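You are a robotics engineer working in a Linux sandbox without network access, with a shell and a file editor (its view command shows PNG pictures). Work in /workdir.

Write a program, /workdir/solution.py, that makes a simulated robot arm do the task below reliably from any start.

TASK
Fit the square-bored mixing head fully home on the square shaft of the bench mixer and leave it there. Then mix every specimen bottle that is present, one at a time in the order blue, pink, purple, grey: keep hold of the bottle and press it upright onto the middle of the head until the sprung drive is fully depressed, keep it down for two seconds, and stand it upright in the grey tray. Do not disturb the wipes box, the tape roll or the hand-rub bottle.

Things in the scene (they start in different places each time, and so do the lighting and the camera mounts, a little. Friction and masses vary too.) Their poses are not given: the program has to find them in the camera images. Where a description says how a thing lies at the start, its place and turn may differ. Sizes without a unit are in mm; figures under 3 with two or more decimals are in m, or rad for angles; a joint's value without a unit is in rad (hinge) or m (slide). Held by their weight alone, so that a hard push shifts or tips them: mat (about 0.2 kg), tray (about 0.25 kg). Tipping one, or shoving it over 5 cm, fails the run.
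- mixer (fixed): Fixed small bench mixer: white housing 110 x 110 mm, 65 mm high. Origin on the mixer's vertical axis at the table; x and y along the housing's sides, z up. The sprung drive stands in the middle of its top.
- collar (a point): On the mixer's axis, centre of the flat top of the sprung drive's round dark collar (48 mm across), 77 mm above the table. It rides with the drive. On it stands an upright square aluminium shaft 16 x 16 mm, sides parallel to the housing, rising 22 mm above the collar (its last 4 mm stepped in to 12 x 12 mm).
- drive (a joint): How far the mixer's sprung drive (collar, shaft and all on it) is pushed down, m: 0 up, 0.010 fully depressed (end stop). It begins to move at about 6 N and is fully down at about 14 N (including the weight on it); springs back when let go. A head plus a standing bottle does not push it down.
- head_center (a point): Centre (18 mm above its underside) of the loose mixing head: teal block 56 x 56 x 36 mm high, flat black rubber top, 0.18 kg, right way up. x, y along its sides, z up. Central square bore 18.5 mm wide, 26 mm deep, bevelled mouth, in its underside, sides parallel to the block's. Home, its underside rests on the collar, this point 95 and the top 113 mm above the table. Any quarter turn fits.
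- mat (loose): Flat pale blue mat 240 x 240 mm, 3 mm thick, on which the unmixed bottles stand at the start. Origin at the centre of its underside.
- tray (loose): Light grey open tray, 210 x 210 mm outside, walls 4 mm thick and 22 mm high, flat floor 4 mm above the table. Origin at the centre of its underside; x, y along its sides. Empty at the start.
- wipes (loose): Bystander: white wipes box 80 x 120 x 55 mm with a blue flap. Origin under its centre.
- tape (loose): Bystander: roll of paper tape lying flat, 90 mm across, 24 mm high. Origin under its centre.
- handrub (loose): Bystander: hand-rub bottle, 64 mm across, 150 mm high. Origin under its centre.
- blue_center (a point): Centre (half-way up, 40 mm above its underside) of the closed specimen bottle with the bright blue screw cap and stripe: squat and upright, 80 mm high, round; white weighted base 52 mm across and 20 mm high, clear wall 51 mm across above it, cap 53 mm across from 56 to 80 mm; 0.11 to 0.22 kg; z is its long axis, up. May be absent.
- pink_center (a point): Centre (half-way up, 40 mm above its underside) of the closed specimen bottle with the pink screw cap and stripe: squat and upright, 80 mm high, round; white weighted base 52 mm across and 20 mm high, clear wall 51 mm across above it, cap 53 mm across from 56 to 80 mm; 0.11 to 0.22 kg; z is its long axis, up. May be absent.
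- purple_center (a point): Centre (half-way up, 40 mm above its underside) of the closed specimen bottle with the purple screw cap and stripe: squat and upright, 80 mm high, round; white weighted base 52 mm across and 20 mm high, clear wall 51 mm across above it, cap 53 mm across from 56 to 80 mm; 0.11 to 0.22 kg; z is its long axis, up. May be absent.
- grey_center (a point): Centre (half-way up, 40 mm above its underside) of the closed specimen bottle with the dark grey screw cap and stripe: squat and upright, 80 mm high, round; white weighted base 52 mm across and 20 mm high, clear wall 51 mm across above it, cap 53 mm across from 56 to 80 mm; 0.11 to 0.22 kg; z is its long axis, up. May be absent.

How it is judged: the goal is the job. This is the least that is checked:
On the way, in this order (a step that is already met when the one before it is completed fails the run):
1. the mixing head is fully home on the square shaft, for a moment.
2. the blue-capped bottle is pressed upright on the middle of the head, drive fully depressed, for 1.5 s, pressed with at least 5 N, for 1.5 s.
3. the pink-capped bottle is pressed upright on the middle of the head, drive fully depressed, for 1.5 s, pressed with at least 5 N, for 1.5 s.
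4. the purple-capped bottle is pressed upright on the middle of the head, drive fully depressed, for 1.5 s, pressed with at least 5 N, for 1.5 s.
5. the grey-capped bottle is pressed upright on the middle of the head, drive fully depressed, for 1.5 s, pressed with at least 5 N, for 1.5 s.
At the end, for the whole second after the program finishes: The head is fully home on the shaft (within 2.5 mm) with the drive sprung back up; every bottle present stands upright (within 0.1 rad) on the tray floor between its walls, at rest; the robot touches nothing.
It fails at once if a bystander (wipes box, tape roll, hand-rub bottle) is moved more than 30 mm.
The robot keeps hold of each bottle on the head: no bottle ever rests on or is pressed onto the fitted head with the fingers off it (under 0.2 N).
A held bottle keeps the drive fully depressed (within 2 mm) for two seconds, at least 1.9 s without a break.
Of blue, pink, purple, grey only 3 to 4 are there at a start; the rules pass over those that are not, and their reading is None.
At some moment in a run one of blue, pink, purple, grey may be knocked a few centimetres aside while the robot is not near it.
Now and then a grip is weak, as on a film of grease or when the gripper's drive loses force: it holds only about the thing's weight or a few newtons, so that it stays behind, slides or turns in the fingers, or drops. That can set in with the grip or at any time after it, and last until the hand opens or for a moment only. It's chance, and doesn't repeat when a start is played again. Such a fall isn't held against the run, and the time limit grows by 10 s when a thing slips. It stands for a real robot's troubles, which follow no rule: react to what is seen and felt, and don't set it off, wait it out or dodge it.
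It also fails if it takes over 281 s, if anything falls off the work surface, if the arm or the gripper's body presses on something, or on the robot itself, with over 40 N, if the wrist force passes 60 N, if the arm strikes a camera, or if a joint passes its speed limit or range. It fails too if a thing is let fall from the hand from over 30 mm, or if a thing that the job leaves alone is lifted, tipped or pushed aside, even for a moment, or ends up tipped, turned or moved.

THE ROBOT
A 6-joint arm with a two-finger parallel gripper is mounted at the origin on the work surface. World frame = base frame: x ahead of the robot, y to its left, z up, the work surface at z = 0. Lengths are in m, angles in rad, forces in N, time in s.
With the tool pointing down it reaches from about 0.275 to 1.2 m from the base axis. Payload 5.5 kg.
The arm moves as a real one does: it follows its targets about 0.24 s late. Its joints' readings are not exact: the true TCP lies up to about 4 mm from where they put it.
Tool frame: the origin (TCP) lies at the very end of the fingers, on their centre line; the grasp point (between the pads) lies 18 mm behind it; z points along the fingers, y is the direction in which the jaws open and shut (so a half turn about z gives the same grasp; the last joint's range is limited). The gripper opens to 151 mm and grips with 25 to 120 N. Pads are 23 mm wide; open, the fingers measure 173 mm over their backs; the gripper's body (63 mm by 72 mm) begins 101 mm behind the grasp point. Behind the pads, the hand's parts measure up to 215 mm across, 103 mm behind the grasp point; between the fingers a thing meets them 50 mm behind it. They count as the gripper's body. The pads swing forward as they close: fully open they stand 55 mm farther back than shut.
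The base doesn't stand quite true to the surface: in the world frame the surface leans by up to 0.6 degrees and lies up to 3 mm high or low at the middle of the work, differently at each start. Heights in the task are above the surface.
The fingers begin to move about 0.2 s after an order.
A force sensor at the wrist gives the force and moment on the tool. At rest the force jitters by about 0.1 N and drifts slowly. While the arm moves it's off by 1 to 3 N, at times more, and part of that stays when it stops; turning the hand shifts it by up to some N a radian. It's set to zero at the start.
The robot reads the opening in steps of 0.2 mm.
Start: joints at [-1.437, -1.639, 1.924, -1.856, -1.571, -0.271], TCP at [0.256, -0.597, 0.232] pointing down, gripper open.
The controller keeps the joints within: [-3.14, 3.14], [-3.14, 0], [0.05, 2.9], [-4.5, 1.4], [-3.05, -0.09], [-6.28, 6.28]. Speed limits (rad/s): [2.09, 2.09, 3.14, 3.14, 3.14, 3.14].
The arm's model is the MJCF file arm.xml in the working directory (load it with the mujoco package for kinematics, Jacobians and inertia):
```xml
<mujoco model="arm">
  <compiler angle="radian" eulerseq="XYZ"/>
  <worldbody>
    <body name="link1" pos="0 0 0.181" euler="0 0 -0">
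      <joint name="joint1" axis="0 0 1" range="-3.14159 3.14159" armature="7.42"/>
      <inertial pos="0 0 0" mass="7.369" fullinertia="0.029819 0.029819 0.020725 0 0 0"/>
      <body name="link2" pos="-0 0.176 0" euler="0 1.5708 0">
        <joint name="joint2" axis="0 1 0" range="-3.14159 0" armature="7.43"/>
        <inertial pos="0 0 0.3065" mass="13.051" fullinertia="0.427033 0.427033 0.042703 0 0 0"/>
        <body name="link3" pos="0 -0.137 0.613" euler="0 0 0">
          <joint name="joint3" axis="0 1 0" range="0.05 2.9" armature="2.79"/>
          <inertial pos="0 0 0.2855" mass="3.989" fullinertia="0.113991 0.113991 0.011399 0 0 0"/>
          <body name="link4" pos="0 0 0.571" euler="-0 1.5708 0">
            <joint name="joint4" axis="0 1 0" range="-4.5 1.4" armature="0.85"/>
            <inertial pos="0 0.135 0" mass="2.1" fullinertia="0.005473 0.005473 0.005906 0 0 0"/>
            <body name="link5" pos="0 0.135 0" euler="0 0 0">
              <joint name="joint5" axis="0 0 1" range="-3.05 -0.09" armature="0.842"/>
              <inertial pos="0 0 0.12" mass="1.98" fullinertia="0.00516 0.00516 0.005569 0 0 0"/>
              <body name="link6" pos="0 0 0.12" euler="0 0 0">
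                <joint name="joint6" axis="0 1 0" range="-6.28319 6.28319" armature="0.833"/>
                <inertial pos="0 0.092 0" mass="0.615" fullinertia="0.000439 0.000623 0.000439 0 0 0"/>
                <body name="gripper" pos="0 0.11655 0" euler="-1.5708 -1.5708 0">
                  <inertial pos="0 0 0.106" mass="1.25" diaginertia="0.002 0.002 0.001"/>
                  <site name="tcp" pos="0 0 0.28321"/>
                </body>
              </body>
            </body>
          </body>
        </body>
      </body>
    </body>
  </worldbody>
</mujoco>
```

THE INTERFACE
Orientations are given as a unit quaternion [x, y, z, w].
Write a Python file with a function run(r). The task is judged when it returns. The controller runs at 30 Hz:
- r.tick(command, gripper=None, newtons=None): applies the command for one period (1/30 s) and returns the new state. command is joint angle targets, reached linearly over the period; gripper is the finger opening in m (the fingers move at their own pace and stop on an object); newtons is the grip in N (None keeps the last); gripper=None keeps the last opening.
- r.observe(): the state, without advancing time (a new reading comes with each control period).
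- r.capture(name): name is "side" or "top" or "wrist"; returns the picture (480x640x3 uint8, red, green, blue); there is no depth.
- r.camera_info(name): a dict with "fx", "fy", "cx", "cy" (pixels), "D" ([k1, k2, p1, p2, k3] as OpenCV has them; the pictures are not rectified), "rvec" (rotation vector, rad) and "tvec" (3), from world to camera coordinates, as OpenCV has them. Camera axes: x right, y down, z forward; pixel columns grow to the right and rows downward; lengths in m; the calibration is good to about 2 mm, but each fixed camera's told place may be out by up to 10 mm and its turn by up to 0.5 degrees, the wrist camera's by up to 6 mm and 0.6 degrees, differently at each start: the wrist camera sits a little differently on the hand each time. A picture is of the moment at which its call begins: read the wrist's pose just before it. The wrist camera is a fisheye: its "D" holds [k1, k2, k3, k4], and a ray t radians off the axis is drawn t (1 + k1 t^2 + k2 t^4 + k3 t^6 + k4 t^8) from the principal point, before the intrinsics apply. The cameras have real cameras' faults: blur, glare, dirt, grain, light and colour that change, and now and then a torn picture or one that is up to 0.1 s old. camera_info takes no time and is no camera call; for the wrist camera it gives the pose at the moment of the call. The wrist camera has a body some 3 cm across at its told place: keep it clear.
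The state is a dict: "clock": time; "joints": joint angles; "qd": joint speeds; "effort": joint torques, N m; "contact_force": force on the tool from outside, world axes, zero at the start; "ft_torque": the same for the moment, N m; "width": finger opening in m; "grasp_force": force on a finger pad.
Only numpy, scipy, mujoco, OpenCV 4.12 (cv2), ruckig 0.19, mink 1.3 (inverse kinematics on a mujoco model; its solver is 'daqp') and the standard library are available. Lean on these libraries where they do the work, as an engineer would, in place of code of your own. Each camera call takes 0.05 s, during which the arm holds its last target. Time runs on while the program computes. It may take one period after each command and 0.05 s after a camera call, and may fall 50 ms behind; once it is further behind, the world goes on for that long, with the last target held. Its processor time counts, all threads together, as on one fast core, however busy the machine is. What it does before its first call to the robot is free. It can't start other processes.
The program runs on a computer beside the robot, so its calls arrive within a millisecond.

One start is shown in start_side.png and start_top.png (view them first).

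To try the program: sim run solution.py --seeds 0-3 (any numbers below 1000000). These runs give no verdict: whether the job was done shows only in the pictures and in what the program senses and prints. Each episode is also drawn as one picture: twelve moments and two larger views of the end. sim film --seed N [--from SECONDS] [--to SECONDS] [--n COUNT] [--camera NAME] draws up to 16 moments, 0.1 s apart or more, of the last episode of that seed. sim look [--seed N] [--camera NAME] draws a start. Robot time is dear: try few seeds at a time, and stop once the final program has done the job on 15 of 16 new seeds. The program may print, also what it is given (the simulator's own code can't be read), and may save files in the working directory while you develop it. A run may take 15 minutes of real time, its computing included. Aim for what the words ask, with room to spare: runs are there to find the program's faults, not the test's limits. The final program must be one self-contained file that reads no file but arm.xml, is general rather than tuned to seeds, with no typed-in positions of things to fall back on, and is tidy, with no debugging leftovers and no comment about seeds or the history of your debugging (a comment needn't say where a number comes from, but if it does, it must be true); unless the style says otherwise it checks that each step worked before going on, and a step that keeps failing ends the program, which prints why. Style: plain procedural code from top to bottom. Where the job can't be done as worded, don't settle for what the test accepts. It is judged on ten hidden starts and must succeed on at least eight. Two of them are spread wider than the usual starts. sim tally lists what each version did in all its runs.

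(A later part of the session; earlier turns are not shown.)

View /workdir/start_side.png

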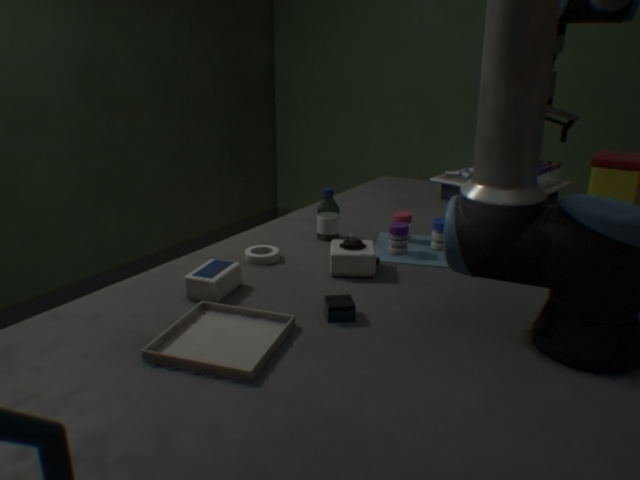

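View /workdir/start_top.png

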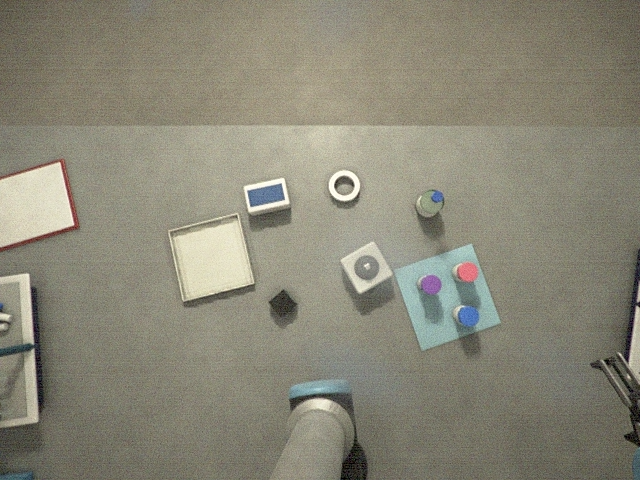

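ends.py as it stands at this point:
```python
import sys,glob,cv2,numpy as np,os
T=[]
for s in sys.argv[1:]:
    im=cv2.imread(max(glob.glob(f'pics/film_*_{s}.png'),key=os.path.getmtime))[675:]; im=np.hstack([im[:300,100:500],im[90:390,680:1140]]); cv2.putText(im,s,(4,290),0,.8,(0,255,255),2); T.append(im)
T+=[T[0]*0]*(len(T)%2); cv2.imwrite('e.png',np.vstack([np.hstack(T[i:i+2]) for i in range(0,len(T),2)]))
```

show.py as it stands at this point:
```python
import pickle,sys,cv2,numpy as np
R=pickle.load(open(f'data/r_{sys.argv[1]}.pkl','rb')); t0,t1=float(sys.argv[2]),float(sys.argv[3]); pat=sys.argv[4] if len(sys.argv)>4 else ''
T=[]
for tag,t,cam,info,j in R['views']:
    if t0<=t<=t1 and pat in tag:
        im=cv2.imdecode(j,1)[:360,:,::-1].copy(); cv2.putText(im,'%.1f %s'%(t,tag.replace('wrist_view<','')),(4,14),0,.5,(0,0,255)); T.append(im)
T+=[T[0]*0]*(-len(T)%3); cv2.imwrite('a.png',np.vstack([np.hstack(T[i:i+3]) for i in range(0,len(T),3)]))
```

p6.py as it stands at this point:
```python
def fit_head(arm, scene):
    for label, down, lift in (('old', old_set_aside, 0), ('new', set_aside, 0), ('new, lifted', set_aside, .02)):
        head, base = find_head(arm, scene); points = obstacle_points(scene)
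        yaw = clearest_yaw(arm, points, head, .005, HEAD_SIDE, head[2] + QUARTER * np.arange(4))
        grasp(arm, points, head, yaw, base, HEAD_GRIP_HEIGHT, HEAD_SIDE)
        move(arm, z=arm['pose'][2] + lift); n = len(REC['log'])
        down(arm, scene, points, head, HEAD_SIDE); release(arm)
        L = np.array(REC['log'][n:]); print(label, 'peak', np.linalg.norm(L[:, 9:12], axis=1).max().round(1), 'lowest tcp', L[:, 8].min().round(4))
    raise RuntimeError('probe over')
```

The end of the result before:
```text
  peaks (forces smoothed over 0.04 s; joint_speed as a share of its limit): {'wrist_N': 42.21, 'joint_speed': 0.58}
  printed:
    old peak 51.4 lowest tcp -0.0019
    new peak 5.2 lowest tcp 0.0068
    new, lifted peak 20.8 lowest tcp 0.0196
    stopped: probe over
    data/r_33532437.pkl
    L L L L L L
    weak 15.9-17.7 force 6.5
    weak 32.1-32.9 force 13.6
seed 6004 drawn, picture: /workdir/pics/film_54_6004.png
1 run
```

```bash
cd /workdir && awk 'length>120{print FILENAME":"FNR}' solution.py; md5sum solution.py; sim run solution.py --seeds 7000-7003 2>&1 | grep -v drawn; python ends.py 7000 7001 7002 7003
```

View /workdir/e.png

```text
5a0705b90073056cc63160e8034c224d  solution.py
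seed 7000: ran (136.35 s, 7.02 s of it while the program computed)
  peaks (forces smoothed over 0.04 s; joint_speed as a share of its limit): {'wrist_N': 21.63, 'joint_speed': 0.58}
  printed:
    head: home at 29 s
    blue: mixed, stands in the tray at 63 s
    pink: mixed, stands in the tray at 97 s
    purple: mixed, stands in the tray at 134 s
    done: blue, pink, purple
seed 7001: ran (128.57 s, 5.81 s of it while the program computed)
  peaks (forces smoothed over 0.04 s; joint_speed as a share of its limit): {'wrist_N': 23.06, 'joint_speed': 0.59}
  printed:
    head: home at 28 s
    blue: mixed, stands in the tray at 63 s
    pink: mixed, stands in the tray at 94 s
    grey: mixed, stands in the tray at 126 s
    done: blue, pink, grey
seed 7002: ran (131.99 s, 5.92 s of it while the program computed)
  peaks (forces smoothed over 0.04 s; joint_speed as a share of its limit): {'wrist_N': 20.47, 'joint_speed': 0.58}
  printed:
    head: home at 28 s
    blue: mixed, stands in the tray at 64 s
    pink: mixed, stands in the tray at 97 s
    grey: mixed, stands in the tray at 130 s
    done: blue, pink, grey
seed 7003: ran (137.18 s, 6.07 s of it while the program computed)
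  peaks (forces smoothed over 0.04 s; joint_speed as a share of its limit): {'wrist_N': 21.32, 'joint_speed': 0.58}
  printed:
    head: not fitted yet (weak grip)
    head: home at 36 s
    blue: mixed, stands in the tray at 72 s
    pink: mixed, stands in the tray at 103 s
    grey: mixed, stands in the tray at 135 s
    done: blue, pink, grey
4 run
```

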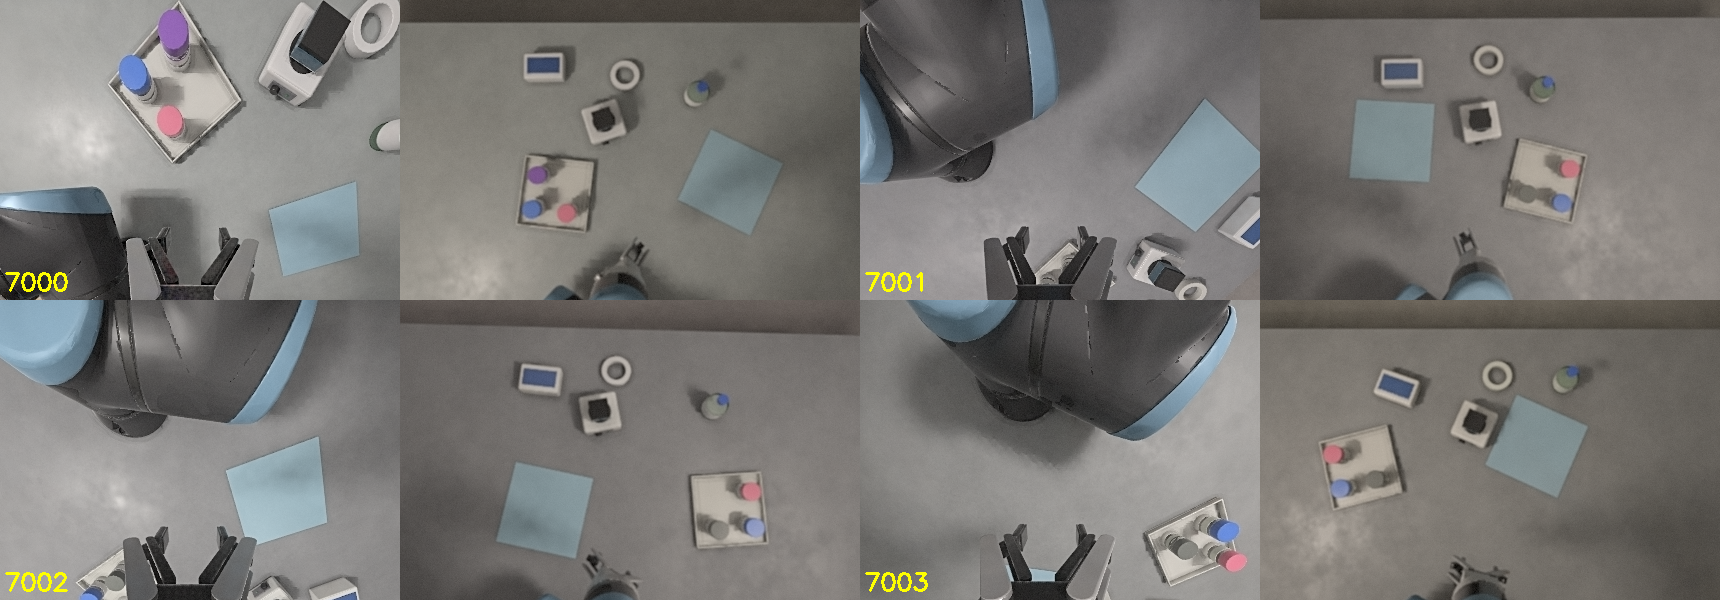

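```bash
cd /workdir && sim run solution.py --seeds 7004-7007 2>&1 | grep -v drawn; python ends.py 7004 7005 7006 7007
```

View /workdir/e.png

```text
seed 7004: ran (143.87 s, 6.65 s of it while the program computed)
  peaks (forces smoothed over 0.04 s; joint_speed as a share of its limit): {'wrist_N': 21.95, 'joint_speed': 0.58}
  printed:
    head: home at 28 s
    pink: mixed, stands in the tray at 64 s
    purple: slipped on lifting at 75 s
    purple: mixed, stands in the tray at 108 s
    grey: mixed, stands in the tray at 141 s
    done: pink, purple, grey
seed 7005: ran (155.44 s, 7.01 s of it while the program computed)
  peaks (forces smoothed over 0.04 s; joint_speed as a share of its limit): {'wrist_N': 25.59, 'joint_speed': 0.61}
  printed:
    head: home at 28 s
    pink: slipped on the way to the mixer at 53 s
    pink: placed at 83 s
    pink: stands in the tray at 87 s
    purple: mixed, stands in the tray at 119 s
    grey: placed at 151 s
    grey: stands in the tray at 154 s
    done: pink, purple, grey
seed 7006: ran (132.52 s, 5.58 s of it while the program computed)
  peaks (forces smoothed over 0.04 s; joint_speed as a share of its limit): {'wrist_N': 26.07, 'joint_speed': 0.58}
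  printed:
    head: home at 29 s
    blue: mixed, stands in the tray at 65 s
    purple: mixed, stands in the tray at 98 s
    grey: mixed, stands in the tray at 130 s
    done: blue, purple, grey
seed 7007: ran (158.89 s, 6.71 s of it while the program computed)
  peaks (forces smoothed over 0.04 s; joint_speed as a share of its limit): {'wrist_N': 20.96, 'joint_speed': 0.58}
  printed:
    head: home at 29 s
    blue: mixed, stands in the tray at 62 s
    pink: mixed, stands in the tray at 94 s
    purple: mixed, stands in the tray at 125 s
    grey: mixed, stands in the tray at 156 s
    done: blue, pink, purple, grey
4 run
```

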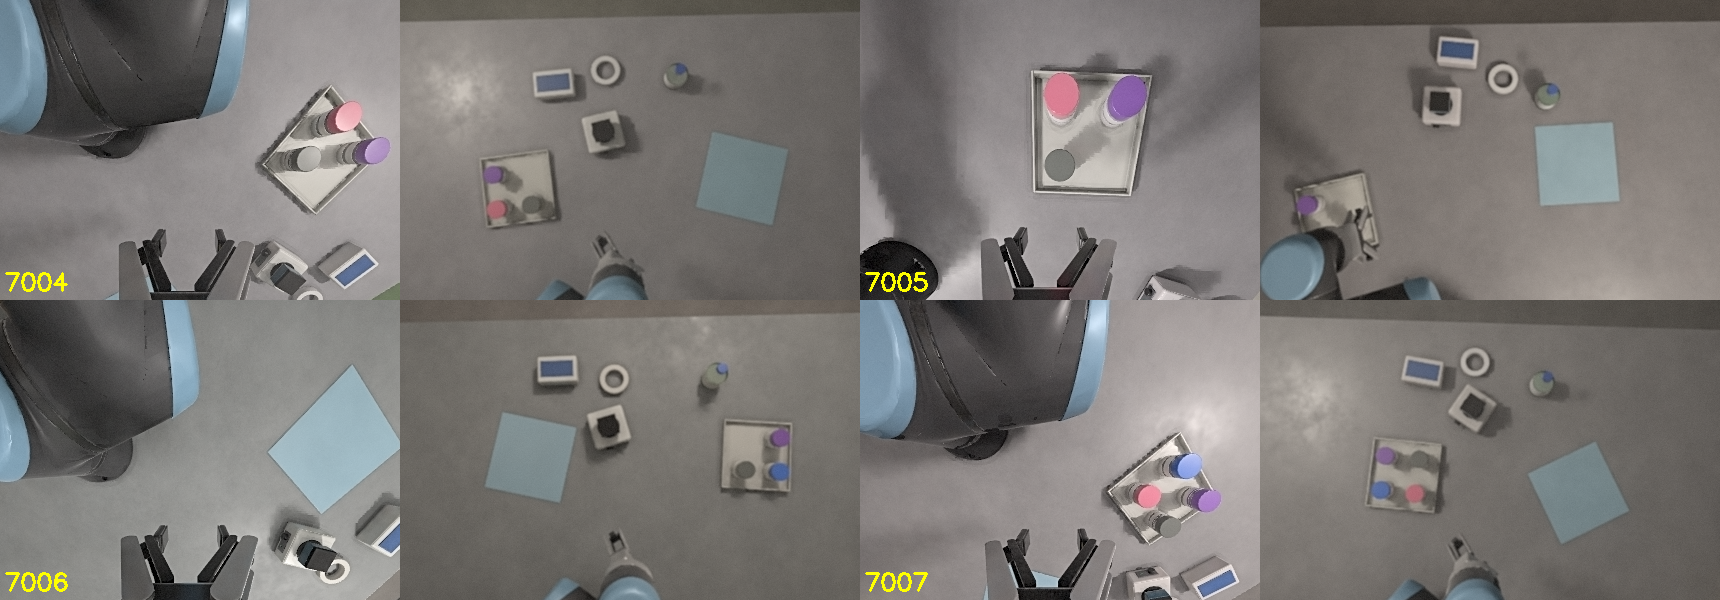

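```bash
cd /workdir && sim run solution.py --seeds 7008-7011 2>&1 | grep -v drawn; python ends.py 7008 7009 7010 7011
```

View /workdir/e.png

```text
seed 7008: ran (176.69 s, 7.09 s of it while the program computed)
  peaks (forces smoothed over 0.04 s; joint_speed as a share of its limit): {'wrist_N': 23.26, 'joint_speed': 0.6}
  printed:
    head: home at 28 s
    blue: mixed, stands in the tray at 62 s
    pink: mixed, stands in the tray at 94 s
    purple: slipped on lifting at 108 s
    purple: mixed, stands in the tray at 140 s
    grey: mixed, stands in the tray at 174 s
    done: blue, pink, purple, grey
seed 7009: ran (174.14 s, 7.41 s of it while the program computed)
  peaks (forces smoothed over 0.04 s; joint_speed as a share of its limit): {'wrist_N': 21.41, 'joint_speed': 0.59}
  printed:
    head: home at 28 s
    blue: mixed, stands in the tray at 62 s
    pink: mixed, stands in the tray at 95 s
    purple: slipped on lifting at 106 s
    purple: mixed, stands in the tray at 138 s
    grey: mixed, stands in the tray at 172 s
    done: blue, pink, purple, grey
seed 7010: ran (139.94 s, 6.89 s of it while the program computed)
  peaks (forces smoothed over 0.04 s; joint_speed as a share of its limit): {'wrist_N': 21.42, 'joint_speed': 0.58}
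  printed:
    head: home at 28 s
    pink: mixed, stands in the tray at 62 s
    purple: mixed, stands in the tray at 95 s
    grey: slipped on lifting at 106 s
    grey: mixed, stands in the tray at 137 s
    done: pink, purple, grey
seed 7011: ran (156.75 s, 6.3 s of it while the program computed)
  peaks (forces smoothed over 0.04 s; joint_speed as a share of its limit): {'wrist_N': 21.72, 'joint_speed': 0.6}
  printed:
    head: home at 27 s
    blue: mixed, stands in the tray at 61 s
    pink: mixed, stands in the tray at 92 s
    purple: mixed, stands in the tray at 124 s
    grey: mixed, stands in the tray at 154 s
    done: blue, pink, purple, grey
4 run
```

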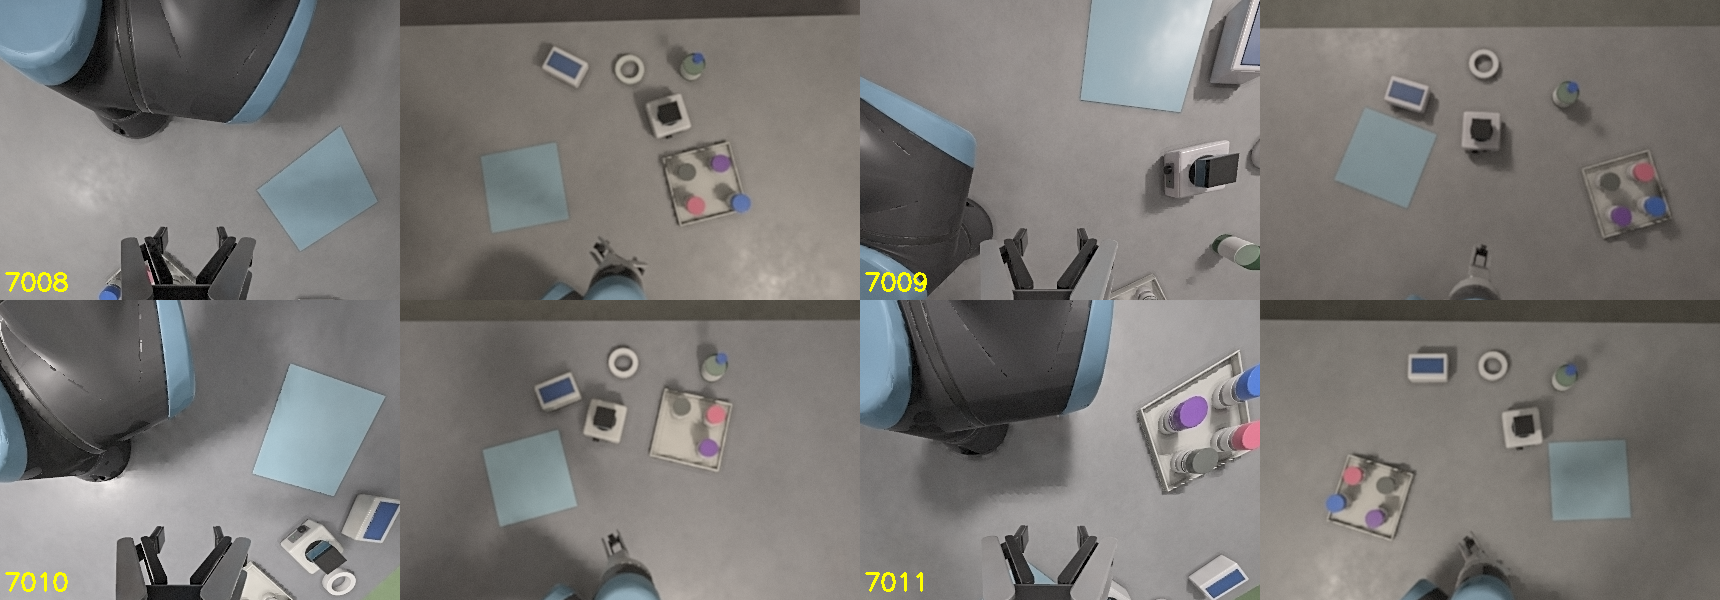

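```bash
cd /workdir && sim run solution.py --seeds 7012-7015 2>&1 | grep -v drawn; python ends.py 7012 7013 7014 7015; sim film --seed 7008 --from 176 --to 176.6 --n 1 --camera side; sim film --seed 7011 --from 156 --to 156.6 --n 1 --camera side; python - <<'E'
import glob,cv2,numpy as np,os
T=[cv2.imread(max(glob.glob(f'/workdir/pics/part_*_{s}.png'),key=os.path.getmtime)) for s in (7008,7011)]
print([t.shape for t in T]); cv2.imwrite('/workdir/a.png',np.hstack([cv2.resize(t,(960,960*t.shape[0]//t.shape[1]),interpolation=cv2.INTER_CUBIC) for t in T]))
E
```

View /workdir/e.png

View /workdir/a.png

```text
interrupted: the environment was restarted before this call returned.
```

```text
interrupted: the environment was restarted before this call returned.
```

```text
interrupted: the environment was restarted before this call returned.
```

Call bash:
```json
{"restart": true}
```

```bash
cd /workdir; md5sum solution.py; timeout 30 sim tally | tail -6; ls -lt --time-style=full-iso pics | head -22; pgrep -af "sim " | head; ls -t /tmp/bash_jobs.$UID | head -4 | while read j; do echo "== $j"; grep -q "seed 701[2-5]" /tmp/bash_jobs.$UID/$j/stdout 2>/dev/null && head -50 /tmp/bash_jobs.$UID/$j/stdout; done
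```

```text
5a0705b90073056cc63160e8034c224d  solution.py
version 16, devi.py: 1 runs, on seeds 13; peak wrist force 24 N, highest fall 95 mm, largest shift of a thing to be left alone 0 mm
version 17, devi.py: 1 runs, on seeds 13; peak wrist force 22 N, highest fall 116 mm, largest shift of a thing to be left alone 0 mm
version 18, solution.py: 8 runs, on seeds 6000-6007; peak wrist force 46 N, highest fall 0 mm, largest shift of a thing to be left alone 0 mm
version 19, probe6.py: 1 runs, on seeds 6004; peak wrist force 22 N, highest fall 0 mm, largest shift of a thing to be left alone 0 mm
version 20, probe6.py: 1 runs, on seeds 6004; peak wrist force 42 N, highest fall 0 mm, largest shift of a thing to be left alone 0 mm
version 21, solution.py as it stands: 16 runs, on seeds 7000-7015; peak wrist force 26 N, highest fall 0 mm, largest shift of a thing to be left alone 0 mm
total 125832
-rw-r--r-- 1 agent agent 1772238 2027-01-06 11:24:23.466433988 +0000 film_66_7011.png
-rw-r--r-- 1 agent agent 1808973 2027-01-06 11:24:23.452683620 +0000 film_66_7010.png
-rw-r--r-- 1 agent agent 1764201 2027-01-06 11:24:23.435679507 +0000 film_66_7009.png
-rw-r--r-- 1 agent agent 1804774 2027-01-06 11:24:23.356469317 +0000 film_66_7008.png
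-rw-r--r-- 1 agent agent 1760919 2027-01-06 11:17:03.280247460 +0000 film_62_7007.png
-rw-r--r-- 1 agent agent 1705180 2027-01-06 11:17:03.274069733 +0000 film_62_7006.png
-rw-r--r-- 1 agent agent 1790737 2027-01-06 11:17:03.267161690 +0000 film_62_7005.png
-rw-r--r-- 1 agent agent 1776623 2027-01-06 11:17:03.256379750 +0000 film_62_7004.png
-rw-r--r-- 1 agent agent 1740955 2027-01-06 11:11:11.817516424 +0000 film_58_7003.png
-rw-r--r-- 1 agent agent 1663375 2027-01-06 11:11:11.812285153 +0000 film_58_7002.png
-rw-r--r-- 1 agent agent 1788378 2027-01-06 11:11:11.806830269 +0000 film_58_7001.png
-rw-r--r-- 1 agent agent 1748429 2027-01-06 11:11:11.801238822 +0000 film_58_7000.png
-rw-r--r-- 1 agent agent 1761643 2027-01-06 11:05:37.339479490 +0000 film_54_6004.png
-rw-r--r-- 1 agent agent 1728295 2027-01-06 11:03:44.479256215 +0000 film_53_6004.png
-rw-r--r-- 1 agent agent 1760361 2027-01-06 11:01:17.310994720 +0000 film_52_6007.png
-rw-r--r-- 1 agent agent 1839565 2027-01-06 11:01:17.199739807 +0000 film_52_6006.png
-rw-r--r-- 1 agent agent 1759877 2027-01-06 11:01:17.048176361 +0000 film_52_6005.png
-rw-r--r-- 1 agent agent 1802106 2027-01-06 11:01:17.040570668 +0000 film_52_6004.png
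-rw-r--r-- 1 agent agent 1784799 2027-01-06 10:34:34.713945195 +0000 film_48_6003.png
-rw-r--r-- 1 agent agent 1735142 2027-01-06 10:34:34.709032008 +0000 film_48_6002.png
-rw-r--r-- 1 agent agent 1766692 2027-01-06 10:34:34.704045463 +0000 film_48_6001.png
== dc7e11ab94bd
== a26be5f892c6
```

```bash
cd /workdir; timeout 600 sim run solution.py --seeds 7012-7015 > last.txt 2>&1; echo rc $?; grep -v drawn last.txt; rm -f e.png a.png; timeout 15 python ends.py 7012 7013 7014 7015; timeout 25 sim film --seed 7008 --from 176 --to 176.6 --n 1 --camera side; timeout 25 sim film --seed 7011 --from 156 --to 156.6 --n 1 --camera side; timeout 15 python - <<'E'
import glob,cv2,numpy as np,os
T=[cv2.imread(max(glob.glob(f'/workdir/pics/part_*_{s}.png'),key=os.path.getmtime)) for s in (7008,7011)]
cv2.imwrite('/workdir/a.png',np.hstack([cv2.resize(t,(960,960*t.shape[0]//t.shape[1]),interpolation=cv2.INTER_CUBIC) for t in T]))
E
timeout 15 sim tally | tail -1; md5sum solution.py; grep -nEi "seed|debug|pickle|open\(|TODO" solution.py
```

View /workdir/e.png

View /workdir/a.png

```text
rc 0
seed 7012: ran (131.93 s, 5.6 s of it while the program computed)
  peaks (forces smoothed over 0.04 s; joint_speed as a share of its limit): {'wrist_N': 21.62, 'joint_speed': 0.59}
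  printed:
    head: home at 28 s
    pink: mixed, stands in the tray at 63 s
    purple: mixed, stands in the tray at 97 s
    grey: mixed, stands in the tray at 129 s
    done: pink, purple, grey
seed 7013: ran (138.23 s, 5.95 s of it while the program computed)
  peaks (forces smoothed over 0.04 s; joint_speed as a share of its limit): {'wrist_N': 21.56, 'joint_speed': 0.58}
  printed:
    head: not fitted yet (weak grip)
    head: home at 36 s
    blue: mixed, stands in the tray at 72 s
    purple: mixed, stands in the tray at 103 s
    grey: mixed, stands in the tray at 136 s
    done: blue, purple, grey
seed 7014: ran (40.48 s, 2.59 s of it while the program computed)
  peaks (forces smoothed over 0.04 s; joint_speed as a share of its limit): {'wrist_N': 1.47, 'joint_speed': 0.62}
  printed:
    stopped: the head is not to be seen the right way up
seed 7015: ran (184.32 s, 7.5 s of it while the program computed)
  peaks (forces smoothed over 0.04 s; joint_speed as a share of its limit): {'wrist_N': 22.21, 'joint_speed': 0.58}
  printed:
    head: not fitted yet (slipped)
    head: home at 44 s
    blue: mixed, stands in the tray at 76 s
    pink: mixed, stands in the tray at 107 s
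    purple: mixed, stands in the tray at 139 s
    grey: slipped on lifting at 150 s
    grey: mixed, stands in the tray at 182 s
    done: blue, pink, purple, grey
4 run
picture: /workdir/pics/part_3_7008.png
picture: /workdir/pics/part_4_7011.png
version 21, solution.py as it stands: 20 runs, on seeds 7000-7015; peak wrist force 26 N, highest fall 2 mm, largest shift of a thing to be left alone 0 mm
5a0705b90073056cc63160e8034c224d  solution.py
```

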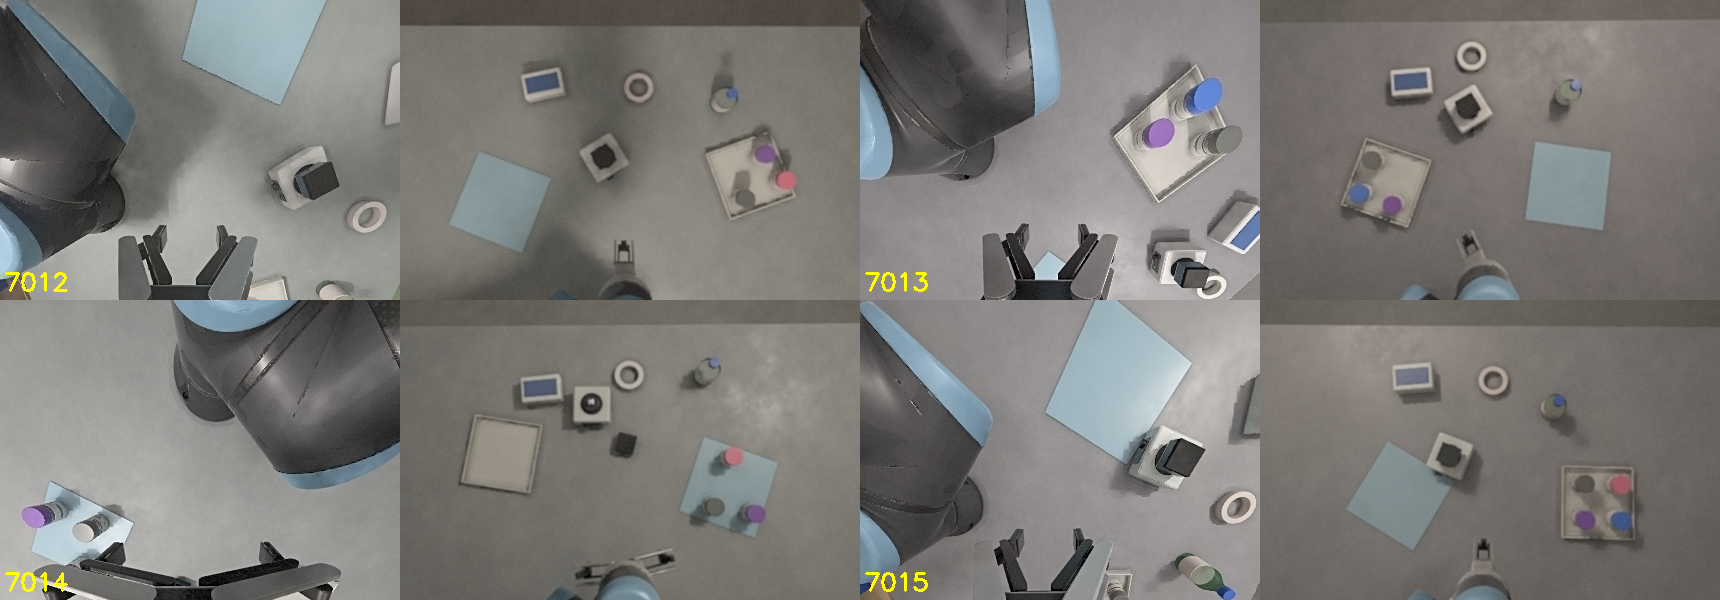

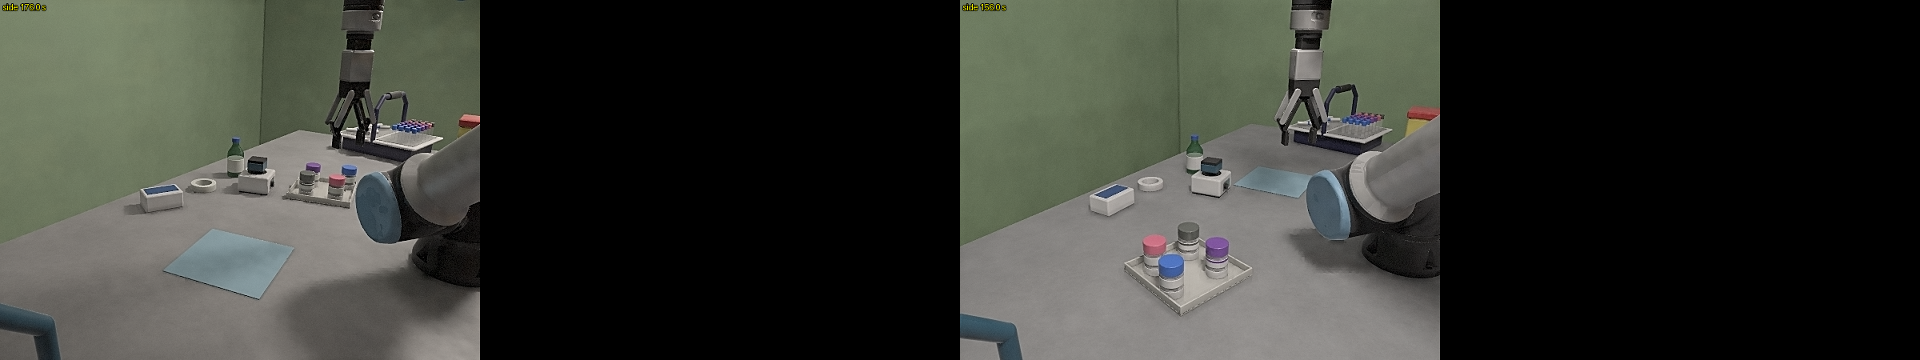

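```bash
cd /workdir && (cat dev.py; cat <<'E'
def fit_head(arm, scene):
    print({k: np.round(v, 3).tolist() for k, v in scene.items() if isinstance(v, np.ndarray)})
    raise RuntimeError('probe over')
E
) > probe7.py; timeout 120 sim run probe7.py --seeds 7014 2>&1 | tail -9; n=$(ls -t data/r_*.pkl | head -1 | sed 's/.*r_//;s/.pkl//'); rm -f a.png; timeout 20 python show.py $n 0 20; md5sum solution.py
```

View /workdir/a.png

```text
seed 7014: ran (12.17 s, 1.71 s of it while the program computed)
  peaks (forces smoothed over 0.04 s; joint_speed as a share of its limit): {'wrist_N': 1.43, 'joint_speed': 0.57}
  printed:
    {'mixer': [0.701, 0.095, -0.007], 'mat': [0.404, -0.301, 1.178], 'tray': [0.559, 0.372, 1.404], 'tape': [0.8, -0.017], 'wipes': [0.764, 0.239], 'handrub': [0.58, -0.021], 'head guesses': [[0.712, 0.175, 0.873], [0.632, 0.107, 0.873], [0.576, 0.019, 0.349]]}
    stopped: probe over
    data/r_35275153.pkl
    L L L
seed 7014 drawn, picture: /workdir/pics/film_75_7014.png
1 run
5a0705b90073056cc63160e8034c224d  solution.py
```

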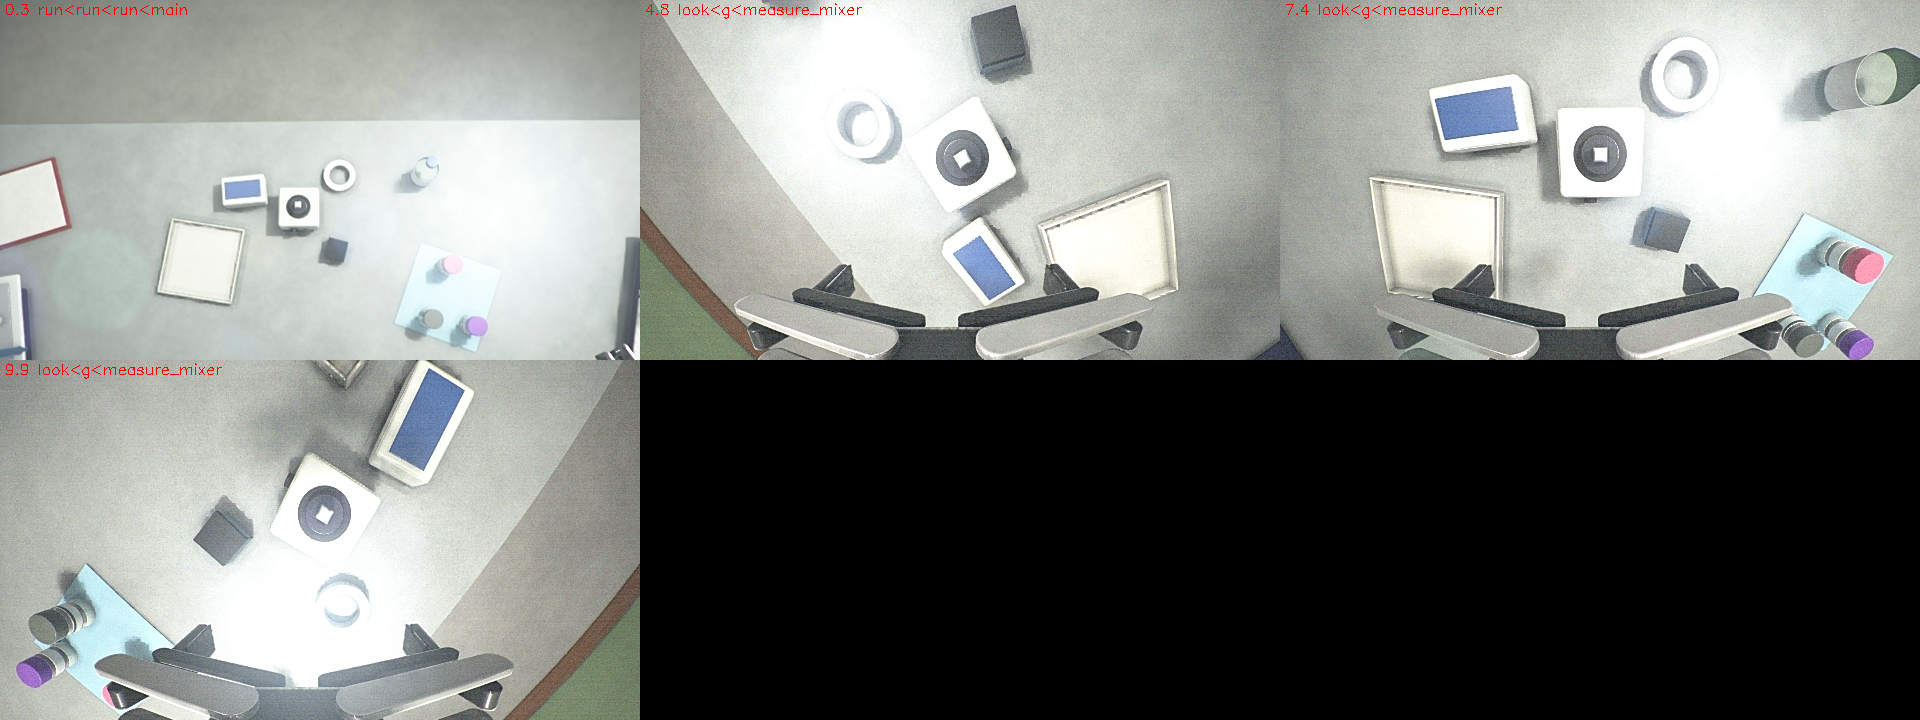

